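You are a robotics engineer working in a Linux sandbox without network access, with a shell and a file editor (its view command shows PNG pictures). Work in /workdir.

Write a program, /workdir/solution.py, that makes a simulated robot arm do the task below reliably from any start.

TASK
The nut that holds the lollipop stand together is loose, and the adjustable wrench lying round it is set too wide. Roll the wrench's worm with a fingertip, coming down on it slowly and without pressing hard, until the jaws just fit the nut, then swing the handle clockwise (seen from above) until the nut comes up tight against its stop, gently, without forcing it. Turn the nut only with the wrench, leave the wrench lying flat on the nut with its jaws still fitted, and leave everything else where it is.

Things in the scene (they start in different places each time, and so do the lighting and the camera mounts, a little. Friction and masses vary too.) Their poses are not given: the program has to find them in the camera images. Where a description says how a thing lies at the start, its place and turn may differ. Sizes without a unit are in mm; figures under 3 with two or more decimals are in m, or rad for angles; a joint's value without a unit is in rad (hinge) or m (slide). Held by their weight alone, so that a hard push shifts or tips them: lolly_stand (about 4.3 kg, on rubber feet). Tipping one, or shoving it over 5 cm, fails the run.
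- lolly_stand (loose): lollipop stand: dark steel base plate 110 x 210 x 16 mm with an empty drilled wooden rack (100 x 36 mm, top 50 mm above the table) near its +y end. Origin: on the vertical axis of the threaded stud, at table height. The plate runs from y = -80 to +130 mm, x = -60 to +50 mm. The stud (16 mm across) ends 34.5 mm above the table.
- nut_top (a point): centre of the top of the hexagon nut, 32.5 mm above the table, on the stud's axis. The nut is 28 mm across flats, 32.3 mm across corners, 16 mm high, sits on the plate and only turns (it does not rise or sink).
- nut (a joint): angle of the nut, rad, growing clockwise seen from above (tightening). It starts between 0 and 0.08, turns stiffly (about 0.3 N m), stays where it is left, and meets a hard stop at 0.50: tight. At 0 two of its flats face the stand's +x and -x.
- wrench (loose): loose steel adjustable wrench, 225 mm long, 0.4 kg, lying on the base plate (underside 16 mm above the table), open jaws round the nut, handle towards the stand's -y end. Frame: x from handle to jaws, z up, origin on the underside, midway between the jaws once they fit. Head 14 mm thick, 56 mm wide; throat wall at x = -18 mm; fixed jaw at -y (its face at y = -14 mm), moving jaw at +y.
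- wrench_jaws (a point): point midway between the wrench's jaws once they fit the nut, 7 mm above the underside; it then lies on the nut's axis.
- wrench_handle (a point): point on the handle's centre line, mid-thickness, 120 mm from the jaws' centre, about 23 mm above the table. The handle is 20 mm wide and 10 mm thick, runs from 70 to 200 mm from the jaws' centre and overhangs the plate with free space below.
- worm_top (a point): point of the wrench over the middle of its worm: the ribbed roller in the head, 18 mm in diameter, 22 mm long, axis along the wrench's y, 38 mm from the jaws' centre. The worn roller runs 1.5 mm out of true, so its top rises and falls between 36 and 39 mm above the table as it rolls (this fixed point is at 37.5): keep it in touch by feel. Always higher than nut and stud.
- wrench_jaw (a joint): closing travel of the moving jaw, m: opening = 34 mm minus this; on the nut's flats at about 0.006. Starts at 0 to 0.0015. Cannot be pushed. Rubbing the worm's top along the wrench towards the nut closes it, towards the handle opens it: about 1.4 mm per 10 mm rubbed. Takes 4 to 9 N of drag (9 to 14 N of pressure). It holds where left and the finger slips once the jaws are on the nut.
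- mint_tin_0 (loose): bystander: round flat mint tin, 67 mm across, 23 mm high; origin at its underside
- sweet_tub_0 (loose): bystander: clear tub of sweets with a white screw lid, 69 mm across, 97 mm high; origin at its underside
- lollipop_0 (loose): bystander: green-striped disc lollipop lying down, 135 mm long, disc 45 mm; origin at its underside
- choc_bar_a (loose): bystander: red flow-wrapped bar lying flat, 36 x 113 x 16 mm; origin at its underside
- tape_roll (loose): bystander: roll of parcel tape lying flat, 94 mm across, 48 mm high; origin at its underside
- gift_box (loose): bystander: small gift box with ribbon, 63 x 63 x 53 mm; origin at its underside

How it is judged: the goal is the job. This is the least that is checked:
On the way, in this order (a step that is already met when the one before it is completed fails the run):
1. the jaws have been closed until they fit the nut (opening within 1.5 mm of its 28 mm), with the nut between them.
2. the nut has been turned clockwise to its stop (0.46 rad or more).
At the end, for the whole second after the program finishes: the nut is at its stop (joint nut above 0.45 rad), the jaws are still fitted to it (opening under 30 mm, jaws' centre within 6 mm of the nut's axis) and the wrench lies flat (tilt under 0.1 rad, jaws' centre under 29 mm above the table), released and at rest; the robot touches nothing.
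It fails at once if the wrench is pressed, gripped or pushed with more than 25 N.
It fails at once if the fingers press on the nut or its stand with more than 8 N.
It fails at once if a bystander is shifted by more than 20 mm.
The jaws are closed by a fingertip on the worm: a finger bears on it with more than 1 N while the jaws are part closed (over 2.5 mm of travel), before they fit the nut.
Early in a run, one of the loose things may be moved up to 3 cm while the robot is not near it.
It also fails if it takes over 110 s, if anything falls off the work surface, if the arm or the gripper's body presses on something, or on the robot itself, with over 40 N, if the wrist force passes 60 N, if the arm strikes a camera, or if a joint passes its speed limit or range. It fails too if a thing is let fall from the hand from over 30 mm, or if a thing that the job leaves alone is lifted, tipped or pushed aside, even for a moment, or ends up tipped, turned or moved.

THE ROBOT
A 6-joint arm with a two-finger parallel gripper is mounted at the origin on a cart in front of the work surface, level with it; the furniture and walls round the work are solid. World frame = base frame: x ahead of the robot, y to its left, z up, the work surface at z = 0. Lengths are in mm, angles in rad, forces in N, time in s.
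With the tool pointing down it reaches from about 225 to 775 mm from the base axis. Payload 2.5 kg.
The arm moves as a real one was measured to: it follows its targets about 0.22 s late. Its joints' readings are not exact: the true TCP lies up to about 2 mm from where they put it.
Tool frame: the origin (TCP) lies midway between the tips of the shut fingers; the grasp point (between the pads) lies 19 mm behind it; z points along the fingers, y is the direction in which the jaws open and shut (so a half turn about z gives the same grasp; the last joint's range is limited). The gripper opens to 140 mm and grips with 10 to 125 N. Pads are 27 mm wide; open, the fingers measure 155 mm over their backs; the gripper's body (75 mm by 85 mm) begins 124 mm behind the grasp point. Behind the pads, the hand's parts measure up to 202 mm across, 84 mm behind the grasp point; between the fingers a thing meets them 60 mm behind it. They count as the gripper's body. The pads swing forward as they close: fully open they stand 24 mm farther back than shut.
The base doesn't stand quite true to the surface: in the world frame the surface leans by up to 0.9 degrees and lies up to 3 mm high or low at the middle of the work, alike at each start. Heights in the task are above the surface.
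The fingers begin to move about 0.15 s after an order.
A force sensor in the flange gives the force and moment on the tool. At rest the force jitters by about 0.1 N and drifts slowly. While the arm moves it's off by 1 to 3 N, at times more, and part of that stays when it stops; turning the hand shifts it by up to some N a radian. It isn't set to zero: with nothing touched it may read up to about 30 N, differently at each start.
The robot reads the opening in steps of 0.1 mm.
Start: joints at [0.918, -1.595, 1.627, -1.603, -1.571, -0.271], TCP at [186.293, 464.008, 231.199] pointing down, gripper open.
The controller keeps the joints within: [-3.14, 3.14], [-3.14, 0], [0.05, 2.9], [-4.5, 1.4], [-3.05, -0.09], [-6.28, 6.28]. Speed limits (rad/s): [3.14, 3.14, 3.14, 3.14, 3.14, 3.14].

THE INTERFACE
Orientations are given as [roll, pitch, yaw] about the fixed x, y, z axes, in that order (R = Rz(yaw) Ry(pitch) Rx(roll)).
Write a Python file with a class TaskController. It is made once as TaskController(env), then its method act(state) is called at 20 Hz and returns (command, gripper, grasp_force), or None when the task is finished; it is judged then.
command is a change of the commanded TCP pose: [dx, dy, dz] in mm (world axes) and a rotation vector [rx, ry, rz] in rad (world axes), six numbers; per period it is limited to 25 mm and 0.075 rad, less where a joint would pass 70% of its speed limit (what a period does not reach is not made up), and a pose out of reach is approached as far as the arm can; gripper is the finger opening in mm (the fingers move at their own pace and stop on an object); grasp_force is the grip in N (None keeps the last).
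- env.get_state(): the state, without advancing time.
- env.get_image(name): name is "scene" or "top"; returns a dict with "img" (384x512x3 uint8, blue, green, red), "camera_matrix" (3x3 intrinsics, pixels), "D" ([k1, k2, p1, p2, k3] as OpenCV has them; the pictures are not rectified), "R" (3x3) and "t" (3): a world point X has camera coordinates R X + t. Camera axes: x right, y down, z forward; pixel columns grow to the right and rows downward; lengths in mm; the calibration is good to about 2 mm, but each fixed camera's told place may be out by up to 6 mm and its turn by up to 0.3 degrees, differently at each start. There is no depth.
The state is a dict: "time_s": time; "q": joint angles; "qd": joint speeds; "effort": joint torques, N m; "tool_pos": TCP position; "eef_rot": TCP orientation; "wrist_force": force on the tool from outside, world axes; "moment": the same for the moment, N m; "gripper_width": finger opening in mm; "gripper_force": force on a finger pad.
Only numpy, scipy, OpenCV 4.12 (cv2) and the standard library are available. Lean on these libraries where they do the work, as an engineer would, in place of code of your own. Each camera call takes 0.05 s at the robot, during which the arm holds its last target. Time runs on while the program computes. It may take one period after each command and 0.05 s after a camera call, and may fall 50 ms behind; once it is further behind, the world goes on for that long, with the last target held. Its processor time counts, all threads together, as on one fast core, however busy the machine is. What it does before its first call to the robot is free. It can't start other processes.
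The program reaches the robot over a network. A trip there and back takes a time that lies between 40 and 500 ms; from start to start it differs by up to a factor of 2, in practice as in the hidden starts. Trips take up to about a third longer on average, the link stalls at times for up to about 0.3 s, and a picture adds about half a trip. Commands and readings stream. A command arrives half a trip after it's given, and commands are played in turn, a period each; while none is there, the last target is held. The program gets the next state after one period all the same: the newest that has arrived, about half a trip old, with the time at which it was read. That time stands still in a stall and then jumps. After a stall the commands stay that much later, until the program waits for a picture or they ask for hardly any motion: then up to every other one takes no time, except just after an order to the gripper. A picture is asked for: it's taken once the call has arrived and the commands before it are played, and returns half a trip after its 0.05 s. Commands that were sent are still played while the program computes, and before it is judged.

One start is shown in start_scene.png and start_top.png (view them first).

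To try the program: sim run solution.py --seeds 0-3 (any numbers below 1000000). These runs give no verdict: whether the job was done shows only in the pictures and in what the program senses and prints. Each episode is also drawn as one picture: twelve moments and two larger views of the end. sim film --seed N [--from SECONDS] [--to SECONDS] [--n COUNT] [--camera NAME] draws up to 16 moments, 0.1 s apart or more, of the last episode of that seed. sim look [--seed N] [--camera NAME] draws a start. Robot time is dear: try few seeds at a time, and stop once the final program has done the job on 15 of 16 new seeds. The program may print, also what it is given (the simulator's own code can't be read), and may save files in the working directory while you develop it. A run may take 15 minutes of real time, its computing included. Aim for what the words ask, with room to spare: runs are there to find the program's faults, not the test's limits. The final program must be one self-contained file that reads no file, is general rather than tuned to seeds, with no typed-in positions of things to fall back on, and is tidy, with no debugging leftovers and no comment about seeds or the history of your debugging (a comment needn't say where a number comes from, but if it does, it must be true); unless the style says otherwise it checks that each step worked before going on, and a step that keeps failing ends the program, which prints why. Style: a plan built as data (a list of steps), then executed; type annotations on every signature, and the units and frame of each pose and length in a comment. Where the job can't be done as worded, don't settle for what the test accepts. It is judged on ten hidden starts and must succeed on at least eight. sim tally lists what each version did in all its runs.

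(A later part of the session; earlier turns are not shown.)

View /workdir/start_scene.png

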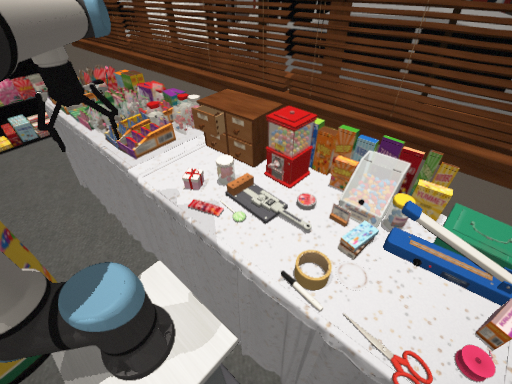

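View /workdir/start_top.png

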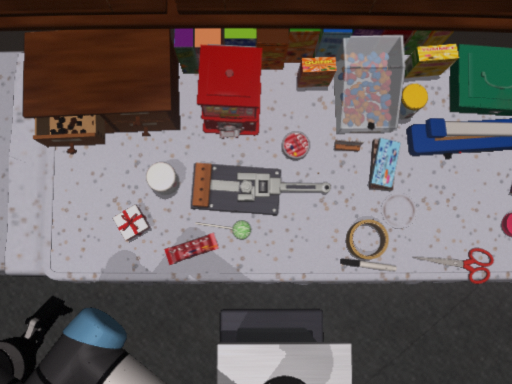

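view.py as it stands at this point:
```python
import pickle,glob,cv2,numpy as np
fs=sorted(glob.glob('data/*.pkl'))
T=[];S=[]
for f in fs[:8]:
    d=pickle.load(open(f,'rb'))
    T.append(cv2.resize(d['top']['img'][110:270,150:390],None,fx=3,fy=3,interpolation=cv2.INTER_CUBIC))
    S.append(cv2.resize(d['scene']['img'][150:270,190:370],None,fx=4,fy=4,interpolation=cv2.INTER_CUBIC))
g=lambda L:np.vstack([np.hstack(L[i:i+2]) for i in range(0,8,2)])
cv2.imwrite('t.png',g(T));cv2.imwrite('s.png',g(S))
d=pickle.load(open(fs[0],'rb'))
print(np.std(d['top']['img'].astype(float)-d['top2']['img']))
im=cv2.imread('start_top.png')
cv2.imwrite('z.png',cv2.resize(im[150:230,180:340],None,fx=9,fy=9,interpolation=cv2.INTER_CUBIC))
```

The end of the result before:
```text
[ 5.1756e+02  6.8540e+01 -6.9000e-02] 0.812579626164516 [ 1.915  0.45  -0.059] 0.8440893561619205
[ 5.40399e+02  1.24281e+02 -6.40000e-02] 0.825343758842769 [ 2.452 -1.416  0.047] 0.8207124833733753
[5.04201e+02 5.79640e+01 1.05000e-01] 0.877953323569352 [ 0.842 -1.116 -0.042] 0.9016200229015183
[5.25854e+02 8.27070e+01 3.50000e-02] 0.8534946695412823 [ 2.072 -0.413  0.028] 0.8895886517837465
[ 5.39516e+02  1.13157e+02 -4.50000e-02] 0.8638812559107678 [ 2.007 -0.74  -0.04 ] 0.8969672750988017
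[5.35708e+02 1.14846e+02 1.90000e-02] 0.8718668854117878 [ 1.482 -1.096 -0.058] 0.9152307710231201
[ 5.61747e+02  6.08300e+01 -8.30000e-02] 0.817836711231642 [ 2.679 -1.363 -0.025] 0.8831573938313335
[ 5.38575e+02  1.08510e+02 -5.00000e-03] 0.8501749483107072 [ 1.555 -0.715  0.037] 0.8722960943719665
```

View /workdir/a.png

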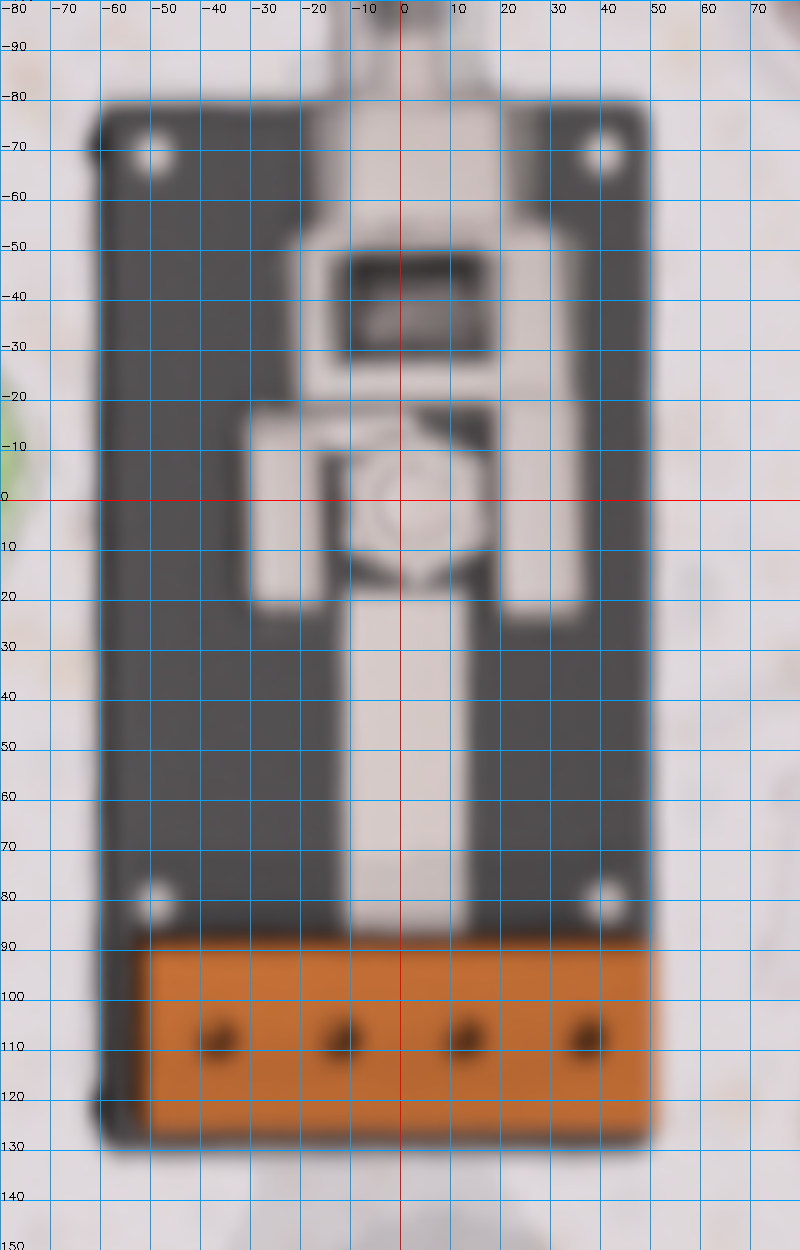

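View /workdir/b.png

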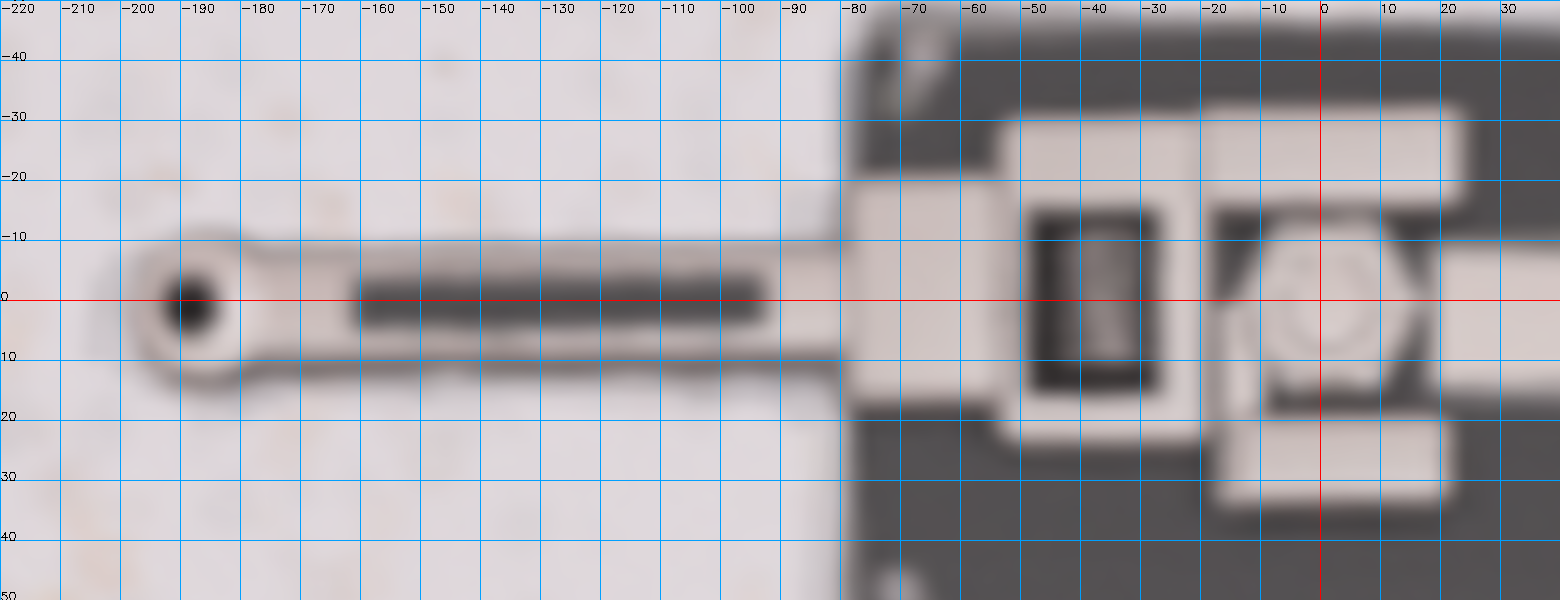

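```bash
cd /workdir; mkdir -p log; cat > exp1.py <<'E'
import pickle,time,numpy as np,cv2
from scipy.spatial.transform import Rotation as Rot
def down(yaw): return Rot.from_euler('xyz',[np.pi,0,yaw])
class TaskController:
    def __init__(s,env):
        s.env=env;s.g=s.run();s.log=[];s.im=[];s.p=None
    def act(s,st):
        s.st=st
        if s.p is None: s.p=np.array(st['tool_pos']);s.R=Rot.from_euler('xyz',st['eef_rot'])
        try:p,R=next(s.g)
        except StopIteration:
            pickle.dump((s.log,s.im),open('/workdir/log/e1.pkl','wb'));return None
        c=np.r_[p-s.p,(R*s.R.inv()).as_rotvec()];s.p=np.array(p);s.R=R
        s.log.append(np.r_[st['time_s'],s.p,st['tool_pos'],st['wrist_force'],st['moment'],st['gripper_width']])
        return c,0,40
    def move(s,p,R,T):
        p0,R0=s.p,s.R;v=(R*R0.inv()).as_rotvec();n=int(T*20)
        for i in range(1,n+1):
            u=i/n;u=u*u*(3-2*u)
            yield p0+(np.array(p)-p0)*u,Rot.from_rotvec(v*u)*R0
    def wait(s,T):
        for i in range(int(T*20)):yield s.p,s.R
    def pic(s):
        s.im.append((s.env.get_image('top'),s.env.get_image('scene'),s.st))
    def run(s):
        s.pic()
        for R in [Rot.from_rotvec([0,-.8,0])*down(np.pi/2),Rot.from_rotvec([0,-.8,0])*down(0),Rot.from_rotvec([-.8,0,0])*down(np.pi/2),down(np.pi/2)]:
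            yield from s.move([400,0,120],R,3);yield from s.wait(1);s.pic();print(s.st['q'],s.st['tool_pos'],s.st['wrist_force'],s.st['gripper_width'])
E
sim run exp1.py --seeds 0; cat > p.py <<'E'
import pickle,cv2,numpy as np
L,I=pickle.load(open('log/e1.pkl','rb'))
o=[];o2=[]
for t,s,st in I[1:]:
    r=[]
    for c in(t,s):
        u=cv2.projectPoints(np.array([st['tool_pos']]),cv2.Rodrigues(np.array(c['R']))[0],np.array(c['t']),np.array(c['camera_matrix']),np.array(c['D']))[0].ravel()
        a=cv2.getRectSubPix(c['img'],(101,101),tuple(u));a=cv2.resize(a,None,fx=5,fy=5,interpolation=cv2.INTER_CUBIC);cv2.circle(a,(252,252),3,(0,0,255),-1);r.append(a)
    r.append(cv2.resize(t['img'],(505,379)))
    o.append(np.vstack(r))
cv2.imwrite('a.png',np.hstack(o))
E
python3 p.py
```

View /workdir/a.png

```text
seed 0: ran (21.93 s)
  peaks (forces smoothed over 0.04 s; joint_speed as a share of its limit): {'wrist_N': 0.44, 'joint_speed': 0.5}
  printed:
    [-1.063164 -2.841696  2.77458  -1.9677   -0.893244 -2.467812] [3.99991157e+02 2.88001869e-02 1.20017757e+02] [  6.69422897  18.19632986 -31.53612818] 0.0
    [-1.06326  -2.841756  2.774628 -1.967664 -0.893148 -0.89718 ] [4.00003046e+02 2.19402509e-02 1.20011572e+02] [ 14.37332193  11.20216225 -23.60418466] 0.0
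    [ 0.263436 -1.528512  2.07024  -1.850628 -2.335836 -1.201416] [4.00002285e+02 1.10242894e-02 1.20015733e+02] [  5.54383479  14.41797818 -36.40513269] 0.0
    [-0.341556 -1.80498   2.096124 -1.861956 -1.570812 -1.912356] [3.99998594e+02 1.44717678e-02 1.20011886e+02] [  5.94013554  18.20177821 -30.39185432] 0.0
seed 0 drawn, picture: /workdir/pics/film_9_0.png
1 run
```

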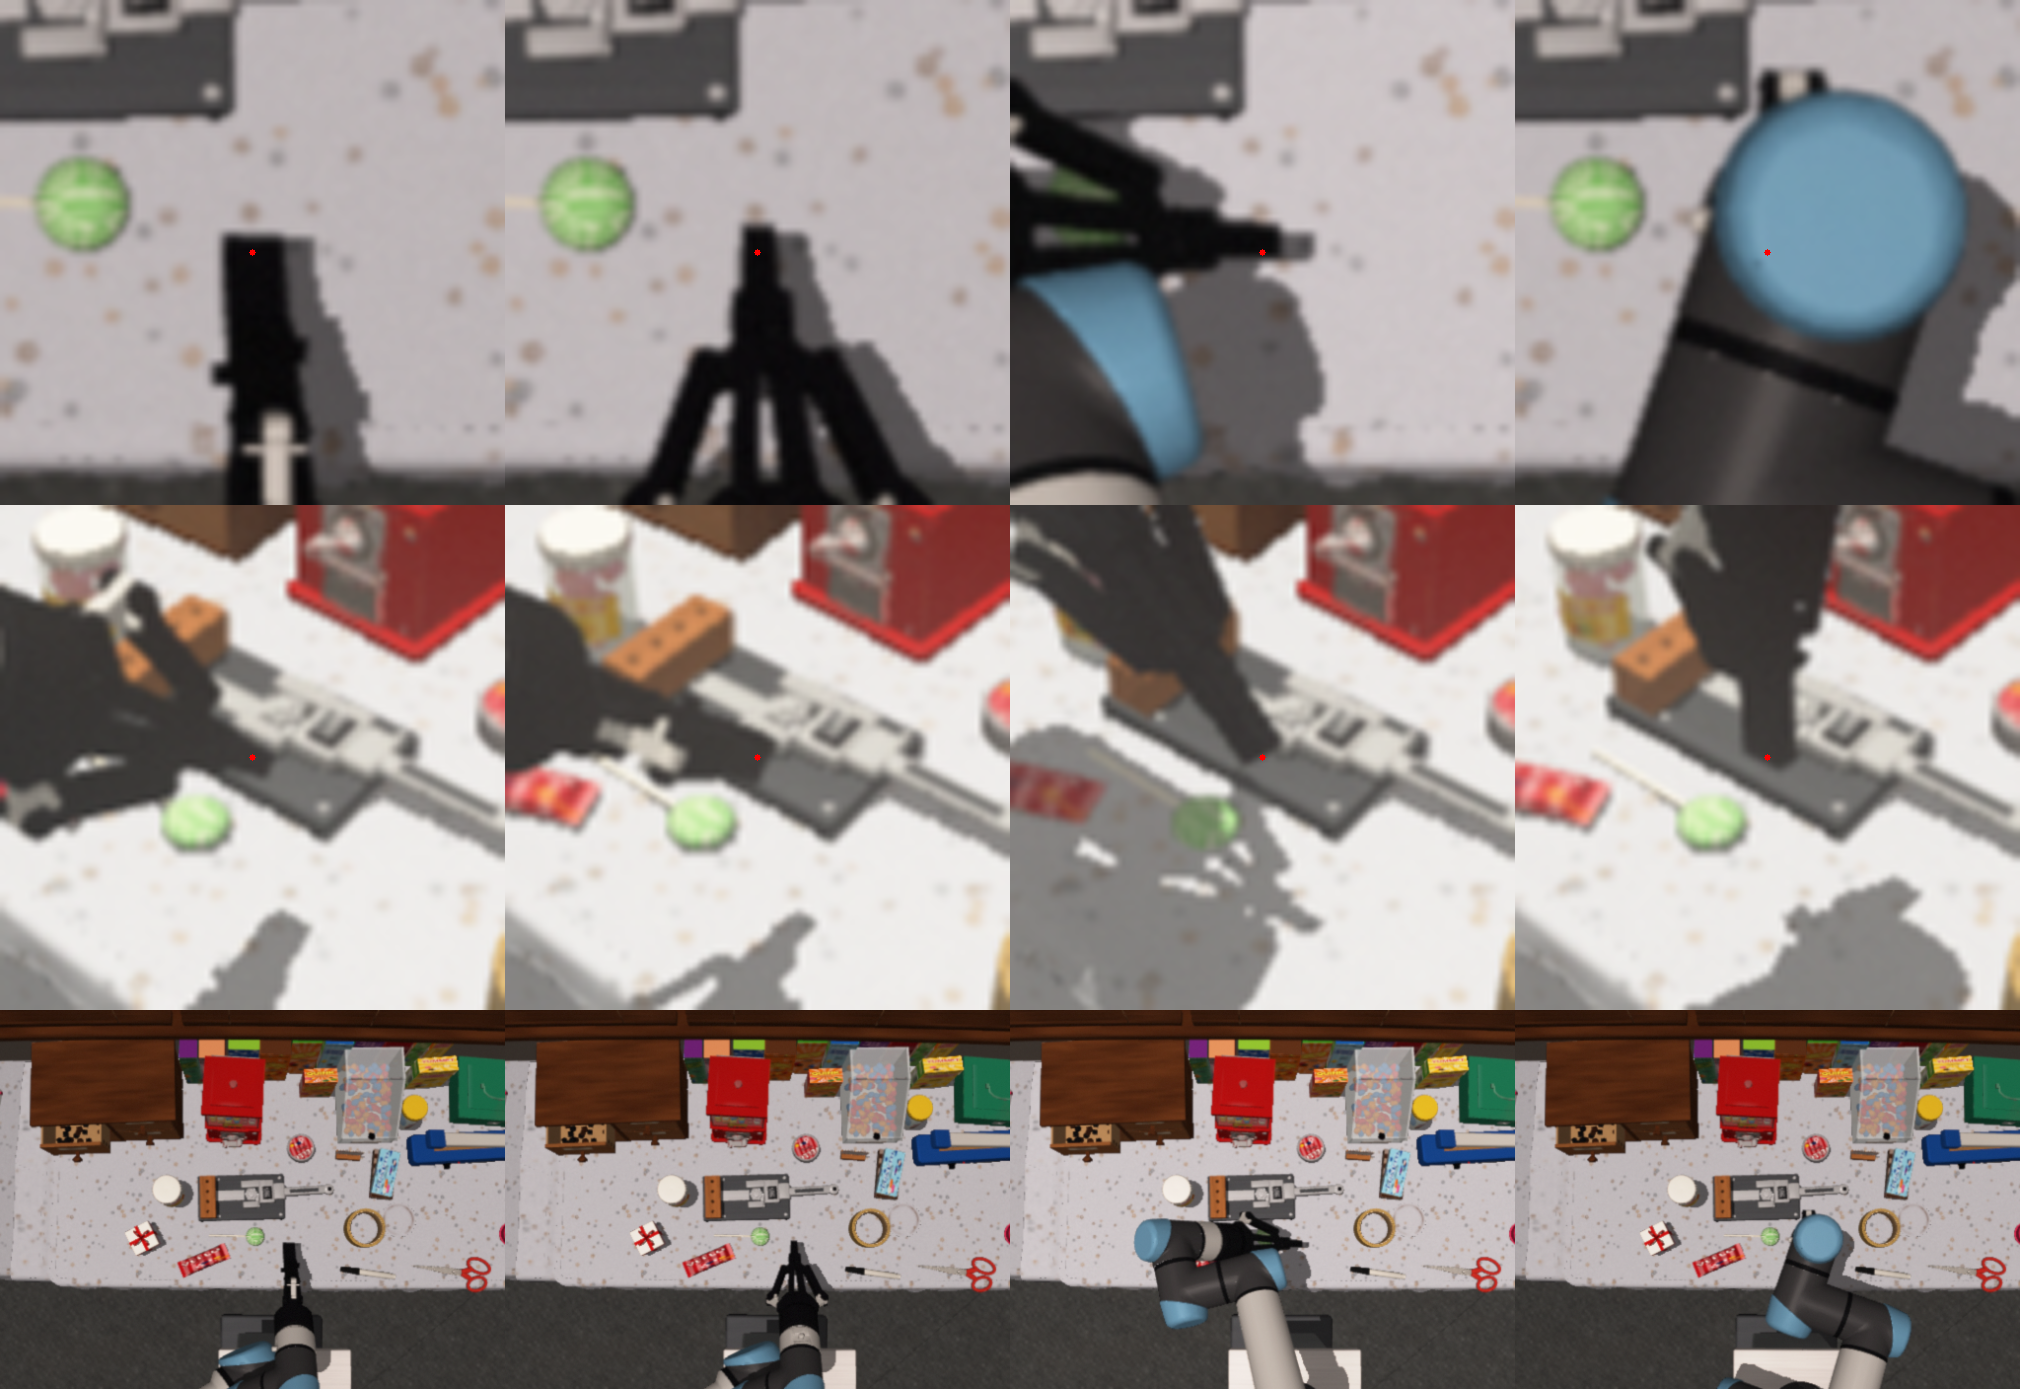

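```bash
cd /workdir; cat > part_vision.py <<'E'
"""Fit an adjustable wrench to a nut by rolling its worm, then tighten the nut with it.

Units: mm, rad, N, s. Frames:
  world   the robot's base: x ahead, y left, z up, the table at z = 0
  stand   origin on the stud's axis, +y towards the rack
  wrench  origin between the fitted jaws, +x from the handle to the jaws, +y to the moving jaw
  tool    origin at the tips of the shut fingers, z along them, y the way they open
"""
from __future__ import annotations

from dataclasses import dataclass, replace
from typing import Any, Callable, Iterator

import cv2
import numpy as np
from scipy.optimize import least_squares
from scipy.spatial.transform import Rotation
from scipy.special import expit

Array = np.ndarray


class StepFailed(Exception):
    """A step did not have its effect; the message says why."""


# ---------------------------------------------------------------- perception

PLATE_Z, WRENCH_Z, RACK_Z = 16.0, 29.5, 50.0  # mm above the table: the faces seen from above
TABLE, PLATE, STEEL, WOOD, WORM, HOLE = 195.0, 72.0, 185.0, 105.0, 100.0, 45.0  # grey levels
JAW_FITTED = 6.0  # mm of jaw travel with the jaws on the nut's flats
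PAD_HALF = np.array([13.5, 7.5])  # mm, tool x and y: half size of the shut fingertips


@dataclass(frozen=True)
class Pose2:
    """A frame lying flat: x, y in mm and yaw in rad (anticlockwise), world frame."""

    x: float
    y: float
    yaw: float

    def world(self, x: Any, y: Any) -> Array:
        """Points of this frame (mm) as world x, y (mm), stacked on the last axis."""
        c, s = np.cos(self.yaw), np.sin(self.yaw)
        return np.stack([self.x + c * x - s * y, self.y + s * x + c * y], axis=-1)

    def local(self, xy: Array) -> tuple[Array, Array]:
        """World points (mm) as x and y in this frame (mm)."""
        c, s = np.cos(self.yaw), np.sin(self.yaw)
        dx, dy = xy[..., 0] - self.x, xy[..., 1] - self.y
        return c * dx + s * dy, c * dy - s * dx


@dataclass(frozen=True)
class Scene:
    """Where the stand and the wrench are (world frame), and the jaw's closing travel (mm)."""

    stand: Pose2
    wrench: Pose2
    jaw: float

    @classmethod
    def on_nut(cls, stand: Pose2, swing: float) -> Scene:
        """The wrench centred on the nut, swung clockwise by `swing` rad."""
        return cls(stand, replace(stand, yaw=stand.yaw + np.pi / 2 - swing), JAW_FITTED / 2)

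    @property
    def swing(self) -> float:
        """Clockwise angle of the wrench on the stand, rad; zero where the nut's angle is."""
        return self.stand.yaw + np.pi / 2 - self.wrench.yaw

    @property
    def off_axis(self) -> float:
        """Distance of the jaws' centre from the nut's axis, mm."""
        return float(np.hypot(self.wrench.x - self.stand.x, self.wrench.y - self.stand.y))


class Picture:
    """A grey picture with its camera; `offset` (world x, y, mm) corrects the camera's place."""

    def __init__(self, shot: dict[str, Any], offset: Array) -> None:
        self.grey = np.asarray(shot["img"], np.float32).mean(axis=2)
        self.matrix = np.asarray(shot["camera_matrix"], float)
        self.distortion = np.asarray(shot["D"], float)
        self.rotation = np.asarray(shot["R"], float)
        self.centre = -self.rotation.T @ np.asarray(shot["t"], float) + np.append(offset, 0.0)

    def project(self, xy: Array, z: Any) -> Array:
        """World points (mm) as pixel column and row."""
        points = np.concatenate([xy, np.broadcast_to(z, xy.shape[:-1])[..., None]], axis=-1)
        seen = (points.reshape(-1, 3) - self.centre) @ self.rotation.T
        pixels, _ = cv2.projectPoints(seen, np.zeros(3), np.zeros(3), self.matrix, self.distortion)
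        return pixels.reshape(xy.shape)

    def sample(self, xy: Array, z: float) -> Array:
        """Grey levels at a grid of world points (mm) at height z."""
        return cv2.remap(self.grey, self.project(xy, z).astype(np.float32), None, cv2.INTER_LINEAR)

    def patch(self, corners: Array, heights: tuple[float, ...]) -> tuple[Array, list[Array]]:
        """The pixels round some world points, and their world x, y (mm) at each height."""
        pixels = self.project(corners, heights[0]).astype(np.float32)
        left, top, width, height = cv2.boundingRect(pixels)
        if min(left, top) < 0 or left + width > self.grey.shape[1] or top + height > len(self.grey):
            raise StepFailed("the stand is at the edge of the picture")
        grid = np.dstack(np.meshgrid(np.arange(width) + left, np.arange(height) + top))
        flat = cv2.undistortPoints(grid.reshape(-1, 1, 2).astype(float), self.matrix, self.distortion)
        rays = cv2.convertPointsToHomogeneous(flat).reshape(height, width, 3) @ self.rotation
        slopes = rays[..., :2] / rays[..., 2:]
        planes = [self.centre[:2] + slopes * (z - self.centre[2]) for z in heights]
        return self.grey[top:top + height, left:left + width], planes


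def draw(scene: Scene, planes: list[Array]) -> Array:
    """Grey levels expected from above, given world x, y (mm) at plate, wrench and rack height."""
    picture = np.full(planes[0].shape[:2], TABLE)

    def paint(depth: Array, grey: float) -> None:
        picture[:] += expit(depth / 0.75) * (grey - picture)  # depth: mm inside the outline

    def box(at: tuple[Array, Array], x0: float, x1: float, y0: float, y1: float, grey: float) -> None:
        paint(np.minimum(np.minimum(at[0] - x0, x1 - at[0]), np.minimum(at[1] - y0, y1 - at[1])), grey)

    def disc(at: tuple[Array, Array], x: float, y: float, radius: float, grey: float) -> None:
        paint(radius - np.sqrt((at[0] - x) ** 2 + (at[1] - y) ** 2), grey)

    plate = scene.stand.local(planes[0])  # mm, stand frame
    box(plate, -60, 50, -80, 130, PLATE)
    box(plate, -12, 12, 18, 92, STEEL)
    for x, y in ((-50, -70), (40, -70), (-50, 80), (40, 80)):
        disc(plate, x, y, 4, STEEL)  # screws
    rack = scene.stand.local(planes[2])
    box(rack, -55, 45, 90, 126, WOOD)
    for x in (-42, -17.3, 7.3, 32):
        disc(rack, x, 108, 3, HOLE)
    disc(scene.stand.local(planes[1]), 0, 0, 14.5, STEEL)  # nut
    wrench = scene.wrench.local(planes[1])  # mm, wrench frame
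    box(wrench, -25, 23, -31, -14.5, STEEL)  # fixed jaw
    box(wrench, -18, 22, 20 - scene.jaw, 34.5 - scene.jaw, STEEL)  # moving jaw
    box(wrench, -18, -10, 1 - scene.jaw, 25 - scene.jaw, STEEL)  # its slide
    box(wrench, -190, -70, -10, 10, STEEL)  # handle
    box(wrench, -79, -45, -20, 18, STEEL)  # neck
    box(wrench, -54, -18, -30, 24.5, STEEL)  # head
    box(wrench, -49, -27, -15, 15, HOLE)  # window
    box(wrench, -43, -30, -11, 11, WORM)
    box(wrench, -162, -93, -4.3, 4.3, PLATE)  # groove
    disc(wrench, -188.5, 0, 4.5, HOLE)  # hanging hole
    return picture


def grid_in(frame: Pose2, xs: Array, ys: Array) -> Array:
    """World x, y (mm) of a grid given in `frame` (mm)."""
    return frame.world(*np.meshgrid(xs, ys))


def find_stand(picture: Picture) -> Pose2:
    """Rough pose of the stand, by template matching over the area the arm can reach."""
    pitch = 3.0  # mm per cell
    xs, ys = np.arange(-75, 66, pitch), np.arange(-95, 146, pitch)  # mm, stand frame
    origin = Pose2(0.0, 0.0, 0.0)
    template = draw(Scene.on_nut(origin, 0.0), [grid_in(origin, xs, ys)] * 3).astype(np.float32)
    span = np.arange(-450, 451, pitch)  # mm either side of the middle of the reach
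    middle = len(span) // 2
    table = picture.sample(grid_in(Pose2(500.0, 0.0, 0.0), span, span), PLATE_Z)
    best_score, best = 0.0, origin
    for yaw in np.arange(-0.8, 0.81, 0.05):
        turn = cv2.getRotationMatrix2D((middle, middle), np.degrees(yaw), 1.0)
        scores = cv2.matchTemplate(cv2.warpAffine(table, turn, table.shape), template, cv2.TM_CCOEFF_NORMED)
        _, score, _, (column, row) = cv2.minMaxLoc(scores)
        if score > best_score:
            x, y = Pose2(500.0, 0.0, yaw).world(span[column] - xs[0], span[row] - ys[0])
            best_score, best = score, Pose2(x, y, yaw)
    if best_score < 0.5:
        raise StepFailed(f"the stand is not to be seen (match {best_score:.2f})")
    return best


def find_scene(picture: Picture) -> Scene:
    """Fit the drawing of stand and wrench to the picture."""
    stand = find_stand(picture)
    corners = stand.world(np.array([-125, -125, 60, 60]), np.array([-205, 138, 138, -205]))
    grey, planes = picture.patch(corners, (PLATE_Z, WRENCH_Z, RACK_Z))

    def detail(levels: Array) -> Array:
        """Local contrast, which lighting and broad shadows leave alone."""
        logs = np.log(np.maximum(levels, 20.0), dtype=float)
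        return (logs - cv2.GaussianBlur(logs, (0, 0), 2.5)).ravel()

    def unpack(p: Array) -> Scene:
        return Scene(Pose2(*p[:3]), Pose2(*p[3:6]), p[6])

    seen = detail(grey)
    rough = max((Scene.on_nut(stand, swing) for swing in np.arange(-0.2, 0.7, 0.025)),
                key=lambda scene: seen @ detail(draw(scene, planes)))
    start = [stand.x, stand.y, stand.yaw, stand.x, stand.y, rough.wrench.yaw, rough.jaw]
    fit = least_squares(lambda p: detail(draw(unpack(p), planes)) - seen, start, loss="soft_l1",
                        f_scale=0.1, x_scale=[1, 1, 0.01, 1, 1, 0.01, 1], ftol=1e-4, max_nfev=15)
    scene = unpack(fit.x)
    match = np.corrcoef(seen, detail(draw(scene, planes)))[0, 1]
    if match < 0.35 or scene.off_axis > 10.0:
        raise StepFailed(f"the wrench is not to be seen round the nut (match {match:.2f})")
    return scene


def find_camera_error(picture: Picture, tip: Array, turn: Rotation) -> Array:
    """What to add to the camera's place (world x, y, mm) so it sees the black fingertips at `tip`."""
    pitch, reach, half = 0.5, 20.0, 22.0  # mm: cell, largest error looked for, half the template
    corners = np.array([[x, y, z] for x in (-1, 1) for y in (-1, 1) for z in (-1, 0)])
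    corners = tip + turn.apply(corners * np.append(PAD_HALF, 60.0))  # mm, world: the shut pads
    sight = corners - picture.centre
    outline = picture.centre[:2] + sight[:, :2] / sight[:, 2:] * (tip[2] - picture.centre[2])
    template = np.zeros((int(2 * half / pitch) + 1,) * 2, np.float32)
    cells = np.round((outline - tip[:2] + half) / pitch).astype(np.int32)
    cv2.fillConvexPoly(template, cv2.convexHull(cells), 1.0)
    span = np.arange(-half - reach, half + reach + pitch, pitch)
    grey = picture.sample(grid_in(Pose2(tip[0], tip[1], 0.0), span, span), tip[2])
    black = np.clip((80.0 - grey) / 55.0, 0.0, 1.0).astype(np.float32)
    _, score, _, cell = cv2.minMaxLoc(cv2.matchTemplate(black, template, cv2.TM_CCOEFF_NORMED))
    error = reach - pitch * np.array(cell)
    if score < 0.7 or np.abs(error).max() >= reach:
        raise StepFailed(f"the fingertips are not to be seen (match {score:.2f})")
    return error
E
cat > tv.py <<'E'
import pickle,glob,time
src=open('part_vision.py').read().replace("    if match <","    global DBG;DBG=(grey,draw(scene,planes),match,fit.nfev)\n    if match <").replace("    if score < 0.7","    print('score',score)\n    if score < 0.7")
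exec(src)
cv2.setNumThreads(1)
o=[]
L,I=pickle.load(open('log/e1.pkl','rb'))
for c in [pickle.load(open(f,'rb'))['top'] for f in sorted(glob.glob('data/*.pkl'))]+[i[0] for i in I]:
    t=time.process_time();s=find_scene(Picture(c,np.zeros(2)))
    print(np.round([s.stand.x,s.stand.y,s.stand.yaw,s.swing,*s.wrench.local(np.array([s.stand.x,s.stand.y])),s.jaw,*DBG[2:],time.process_time()-t],3).tolist())
    o.append(cv2.resize(np.vstack([DBG[0],DBG[1],128+DBG[0]-DBG[1]]),(480,840),interpolation=cv2.INTER_CUBIC))
cv2.imwrite('a.png',np.clip(np.hstack(o[:4]),0,255).astype(np.uint8))
for t,s,st in I[1:4]: print(find_camera_error(Picture(t,np.zeros(2)),st['tool_pos'],Rotation.from_euler('xyz',st['eef_rot'])))
E
python3 tv.py
```

View /workdir/a.png

```text
[517.353, 69.787, -0.073, 0.064, -0.645, 3.015, 0.18, 0.758, 5.0, 2.511]
[540.164, 123.24, -0.074, -0.054, 0.383, 3.739, -0.284, 0.756, 7.0, 2.019]
[504.058, 57.875, 0.104, 0.052, 1.17, 1.977, -0.425, 0.845, 6.0, 2.513]
[525.427, 82.461, 0.029, -0.029, -0.096, 3.382, 0.539, 0.811, 5.0, 2.308]
[539.354, 113.104, -0.046, 0.049, 0.366, 3.127, 0.179, 0.822, 9.0, 3.194]
[535.623, 114.699, 0.016, 0.064, 0.776, 2.15, 0.631, 0.845, 6.0, 2.507]
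[561.588, 60.463, -0.091, 0.026, 0.552, 3.925, -0.368, 0.765, 9.0, 2.823]
[538.255, 108.059, -0.014, -0.045, 0.327, 2.265, 0.41, 0.808, 6.0, 1.968]
[525.427, 82.461, 0.029, -0.029, -0.096, 3.382, 0.539, 0.811, 5.0, 2.056]
[525.416, 82.454, 0.029, -0.029, -0.137, 3.393, 0.57, 0.769, 5.0, 2.323]
[525.42, 82.447, 0.029, -0.029, -0.152, 3.391, 0.572, 0.773, 5.0, 2.111]
[525.736, 82.383, 0.025, -0.032, -0.222, 3.065, 0.641, 0.52, 6.0, 2.194]
[525.416, 82.514, 0.028, -0.029, -0.083, 3.382, 0.583, 0.717, 5.0, 2.369]
score 0.9460089206695557
[-0.5  1.5]
score 0.9086231589317322
[-0.5  1.5]
score 0.8911224007606506
[-4. -2.]
```

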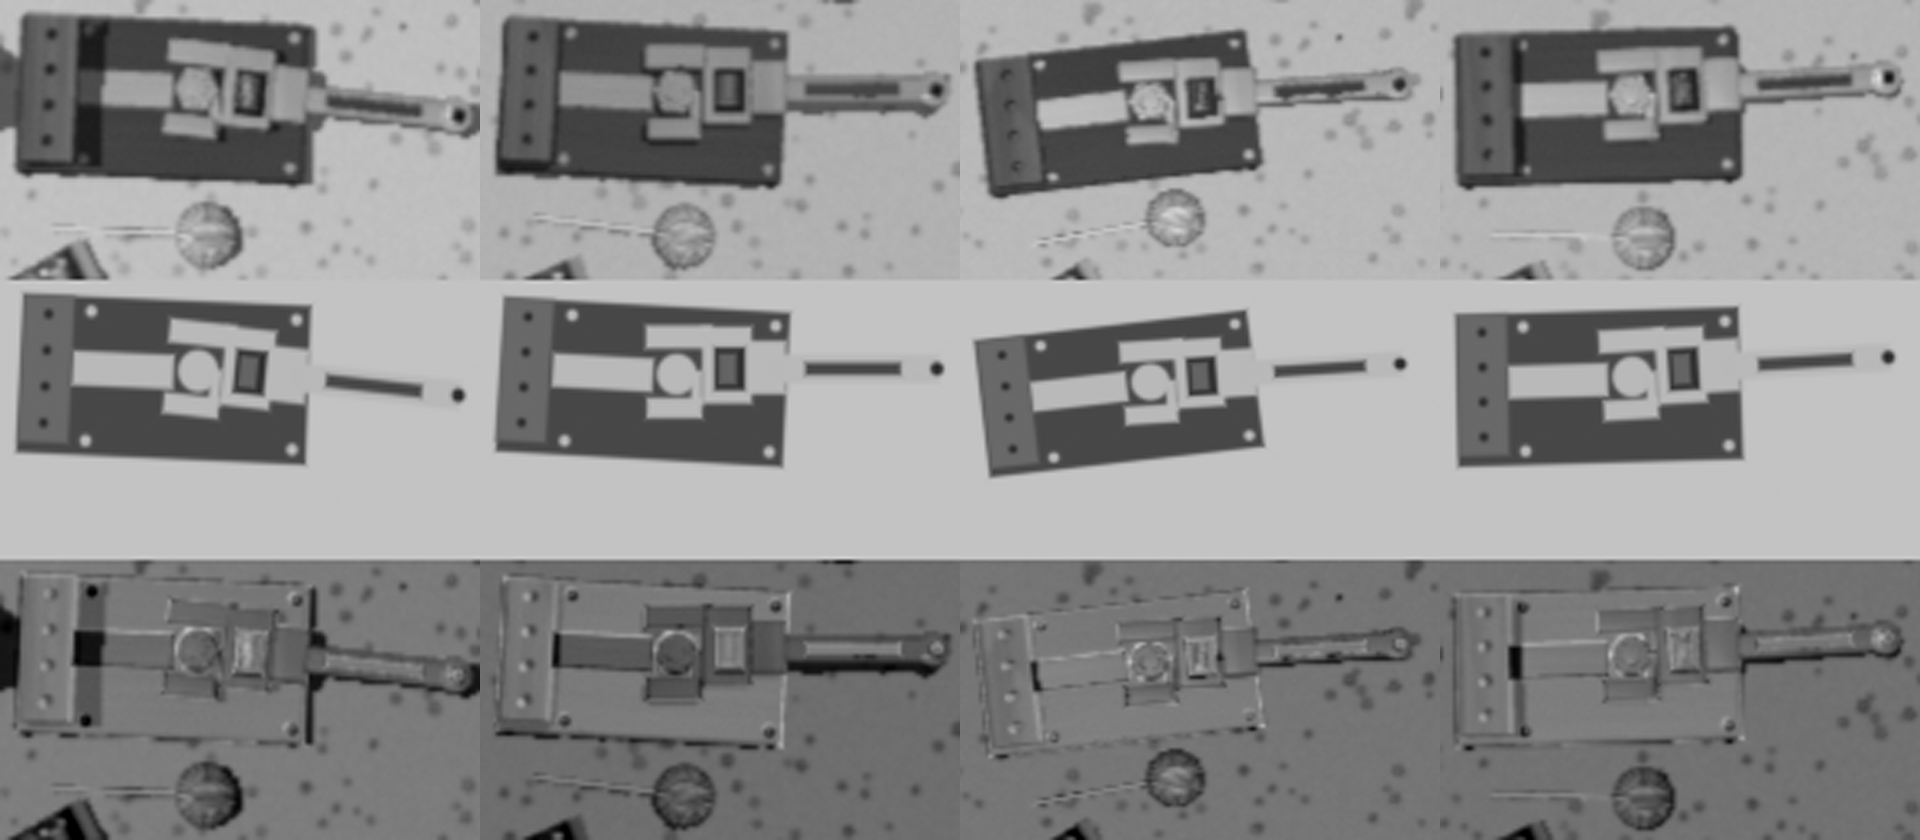

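```bash
cd /workdir; cat > tp.py <<'E'
import pickle,glob,time,cProfile,pstats
exec(open('part_vision.py').read())
cv2.setNumThreads(1)
c=pickle.load(open(sorted(glob.glob('data/*.pkl'))[0],'rb'))['top']
cProfile.run("find_scene(Picture(c,np.zeros(2)))",'pr');pstats.Stats('pr').sort_stats('tottime').print_stats(8)
E
python3 tp.py | tail -16;OPENBLAS_NUM_THREADS=1 python3 tp.py | tail -16
cat > e2_tail.py <<'E'
import pickle
Rot=Rotation
def down(yaw): return Rot.from_euler('xyz',[np.pi,0,yaw])
class TaskController:
    def __init__(s,env):
        s.env=env;s.g=s.run();s.log=[];s.im=[];s.p=None
    def act(s,st):
        s.st=st
        if s.p is None: s.p=np.array(st['tool_pos']);s.R=Rot.from_euler('xyz',st['eef_rot'])
        try:p,R=next(s.g)
        except StopIteration:
            pickle.dump((s.log,s.im),open('/workdir/log/e2.pkl','wb'));return None
        c=np.r_[p-s.p,(R*s.R.inv()).as_rotvec()];s.p=np.array(p);s.R=R
        s.log.append(np.r_[st['time_s'],s.p,st['tool_pos'],st['wrist_force'],st['moment'],st['gripper_width']])
        return c,0,40
    def move(s,p,R,T):
        p0,R0=s.p,s.R;v=(R*R0.inv()).as_rotvec();n=int(T*20)
        for i in range(1,n+1):
            u=i/n;u=u*u*(3-2*u)
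            yield p0+(np.array(p)-p0)*u,Rot.from_rotvec(v*u)*R0
    def wait(s,T):
        for i in range(int(T*20)):yield s.p,s.R
    def pic(s,o):
        c=s.env.get_image('top');s.im.append((c,s.st));return Picture(c,o)
    def run(s):
        o=np.zeros(2)
        sc=find_scene(s.pic(o));print(sc)
        R=Rot.from_rotvec([-.7,0,0])*down(np.pi/2)
        yield from s.move([*sc.stand.world(-150,-110),130],R,3);yield from s.wait(1)
        P=s.pic(o);o=find_camera_error(P,s.p,s.R);print(o)
        sc=find_scene(Picture(s.im[-1][0],o));print(sc)
        w=sc.wrench;R=down(w.yaw)
        yield from s.move([*w.world(-38-8,0),90],R,2)
        yield from s.move([*w.world(-38-8,0),46],R,1.5);yield from s.wait(1)
        f0=s.st['wrist_force'].copy()
        while (s.st['wrist_force']-f0)[2]<2 and s.p[2]>30: yield s.p-[0,0,.06],R
        yield from s.wait(1.5)
        for i in range(8):
            f=(s.st['wrist_force']-f0)[2];print(s.p[2],s.st['tool_pos'][2],f)
            if f>10:break
            yield from s.move(s.p-[0,0,.15],R,.1);yield from s.wait(1)
        d=np.array([np.cos(w.yaw),np.sin(w.yaw),0])
        for i in range(420):
            f=(s.st['wrist_force']-f0)[2]
            if f>20:break
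            yield s.p+d*.05+[0,0,np.clip((f-13)*.003,-.04,.04)],R
        yield from s.move(s.p+[0,0,10],R,1);yield from s.wait(1)
        yield from s.move(s.p+[0,0,50],R,1)
        yield from s.move([*sc.stand.world(-150,-110),130],R,1.5);yield from s.wait(1)
        print(find_scene(s.pic(o)))
E
cat part_vision.py e2_tail.py > exp2.py; sim run exp2.py --seeds 0
cat > p2.py <<'E'
import pickle,numpy as np,matplotlib.pyplot as plt
L=np.array(pickle.load(open('log/e2.pkl','rb'))[0]);L=L[(L[:,3]<50)]
f,a=plt.subplots(4,1,figsize=(16,12),sharex=True);t=L[:,0]
a[0].plot(t,L[:,3],t,L[:,6]);a[1].plot(t,L[:,7:10]-L[20,7:10]);a[2].plot(t,L[:,1:3]-L[0,1:3],t,L[:,4:6]-L[0,1:3]);a[3].plot(t,L[:,10:13]-L[20,10:13])
[x.grid() for x in a];plt.tight_layout();plt.savefig('a.png')
E
python3 p2.py
```

```text
         7941 function calls (7888 primitive calls) in 0.593 seconds

   Ordered by: internal time
   List reduced from 245 to 8 due to restriction <8>

   ncalls  tottime  percall  cumtime  percall filename:lineno(function)
     1716    0.230    0.000    0.230    0.000 <string>:118(paint)
       33    0.066    0.002    0.066    0.002 {matchTemplate}
        2    0.047    0.024    0.047    0.024 {projectPoints}
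      780    0.039    0.000    0.136    0.000 <string>:124(disc)
      936    0.029    0.000    0.162    0.000 <string>:121(box)
      312    0.026    0.000    0.026    0.000 <string>:48(local)
       78    0.020    0.000    0.020    0.000 {GaussianBlur}


         7941 function calls (7888 primitive calls) in 0.538 seconds

   Ordered by: internal time
   List reduced from 245 to 8 due to restriction <8>

   ncalls  tottime  percall  cumtime  percall filename:lineno(function)
     1716    0.213    0.000    0.213    0.000 <string>:118(paint)
       33    0.083    0.003    0.083    0.003 {matchTemplate}
        2    0.049    0.025    0.049    0.025 {projectPoints}
      780    0.033    0.000    0.129    0.000 <string>:124(disc)
      936    0.033    0.000    0.150    0.000 <string>:121(box)
      312    0.026    0.000    0.026    0.000 <string>:48(local)
       33    0.025    0.001    0.025    0.001 {warpAffine}
       78    0.017    0.000    0.017    0.000 {GaussianBlur}


seed 0: ran (54.51 s, 0.76 s of it while the program computed)
  peaks (forces smoothed over 0.04 s; joint_speed as a share of its limit): {'wrist_N': 18.11, 'joint_speed': 0.17}
  printed:
    Scene(stand=Pose2(x=np.float64(525.4271925894525), y=np.float64(82.46127676002631), yaw=np.float64(0.02862217585956678)), wrench=Pose2(x=np.float64(528.7984536954048), y=np.float64(82.75238166503158), yaw=np.float64(1.6284146335204759)), jaw=np.float64(0.5387445447557021))
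    [-5.  -1.5]
    Scene(stand=Pose2(x=np.float64(520.4167995850255), y=np.float64(80.96283627498673), yaw=np.float64(0.02890175937276956)), wrench=Pose2(x=np.float64(523.7770605343969), y=np.float64(81.29170069265922), yaw=np.float64(1.628547443654276)), jaw=np.float64(0.6078442733184009))
    36.45999999999964 36.737442086292155 3.399656304894389
    36.30999999999964 36.638788384664736 4.253771031918671
    36.15999999999964 36.53684635002697 5.443508462403127
    36.00999999999964 36.49650410360203 6.818997287634094
    35.859999999999644 36.43320133472818 8.29905067599655
    35.709999999999646 36.38249240523979 9.79983345160306
    35.55999999999965 36.30941485584013 11.900526856511181
    Scene(stand=Pose2(x=np.float64(520.4162033873828), y=np.float64(80.98224226870616), yaw=np.float64(0.028844290933543806)), wrench=Pose2(x=np.float64(522.2699696826253), y=np.float64(83.31751282123749), yaw=np.float64(1.6995237197490638)), jaw=np.float64(3.338548726482218))
seed 0 drawn, picture: /workdir/pics/film_10_0.png
1 run
Traceback (most recent call last):
  File "/workdir/p2.py", line 1, in <module>
    import pickle,numpy as np,matplotlib.pyplot as plt
ModuleNotFoundError: No module named 'matplotlib'
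```

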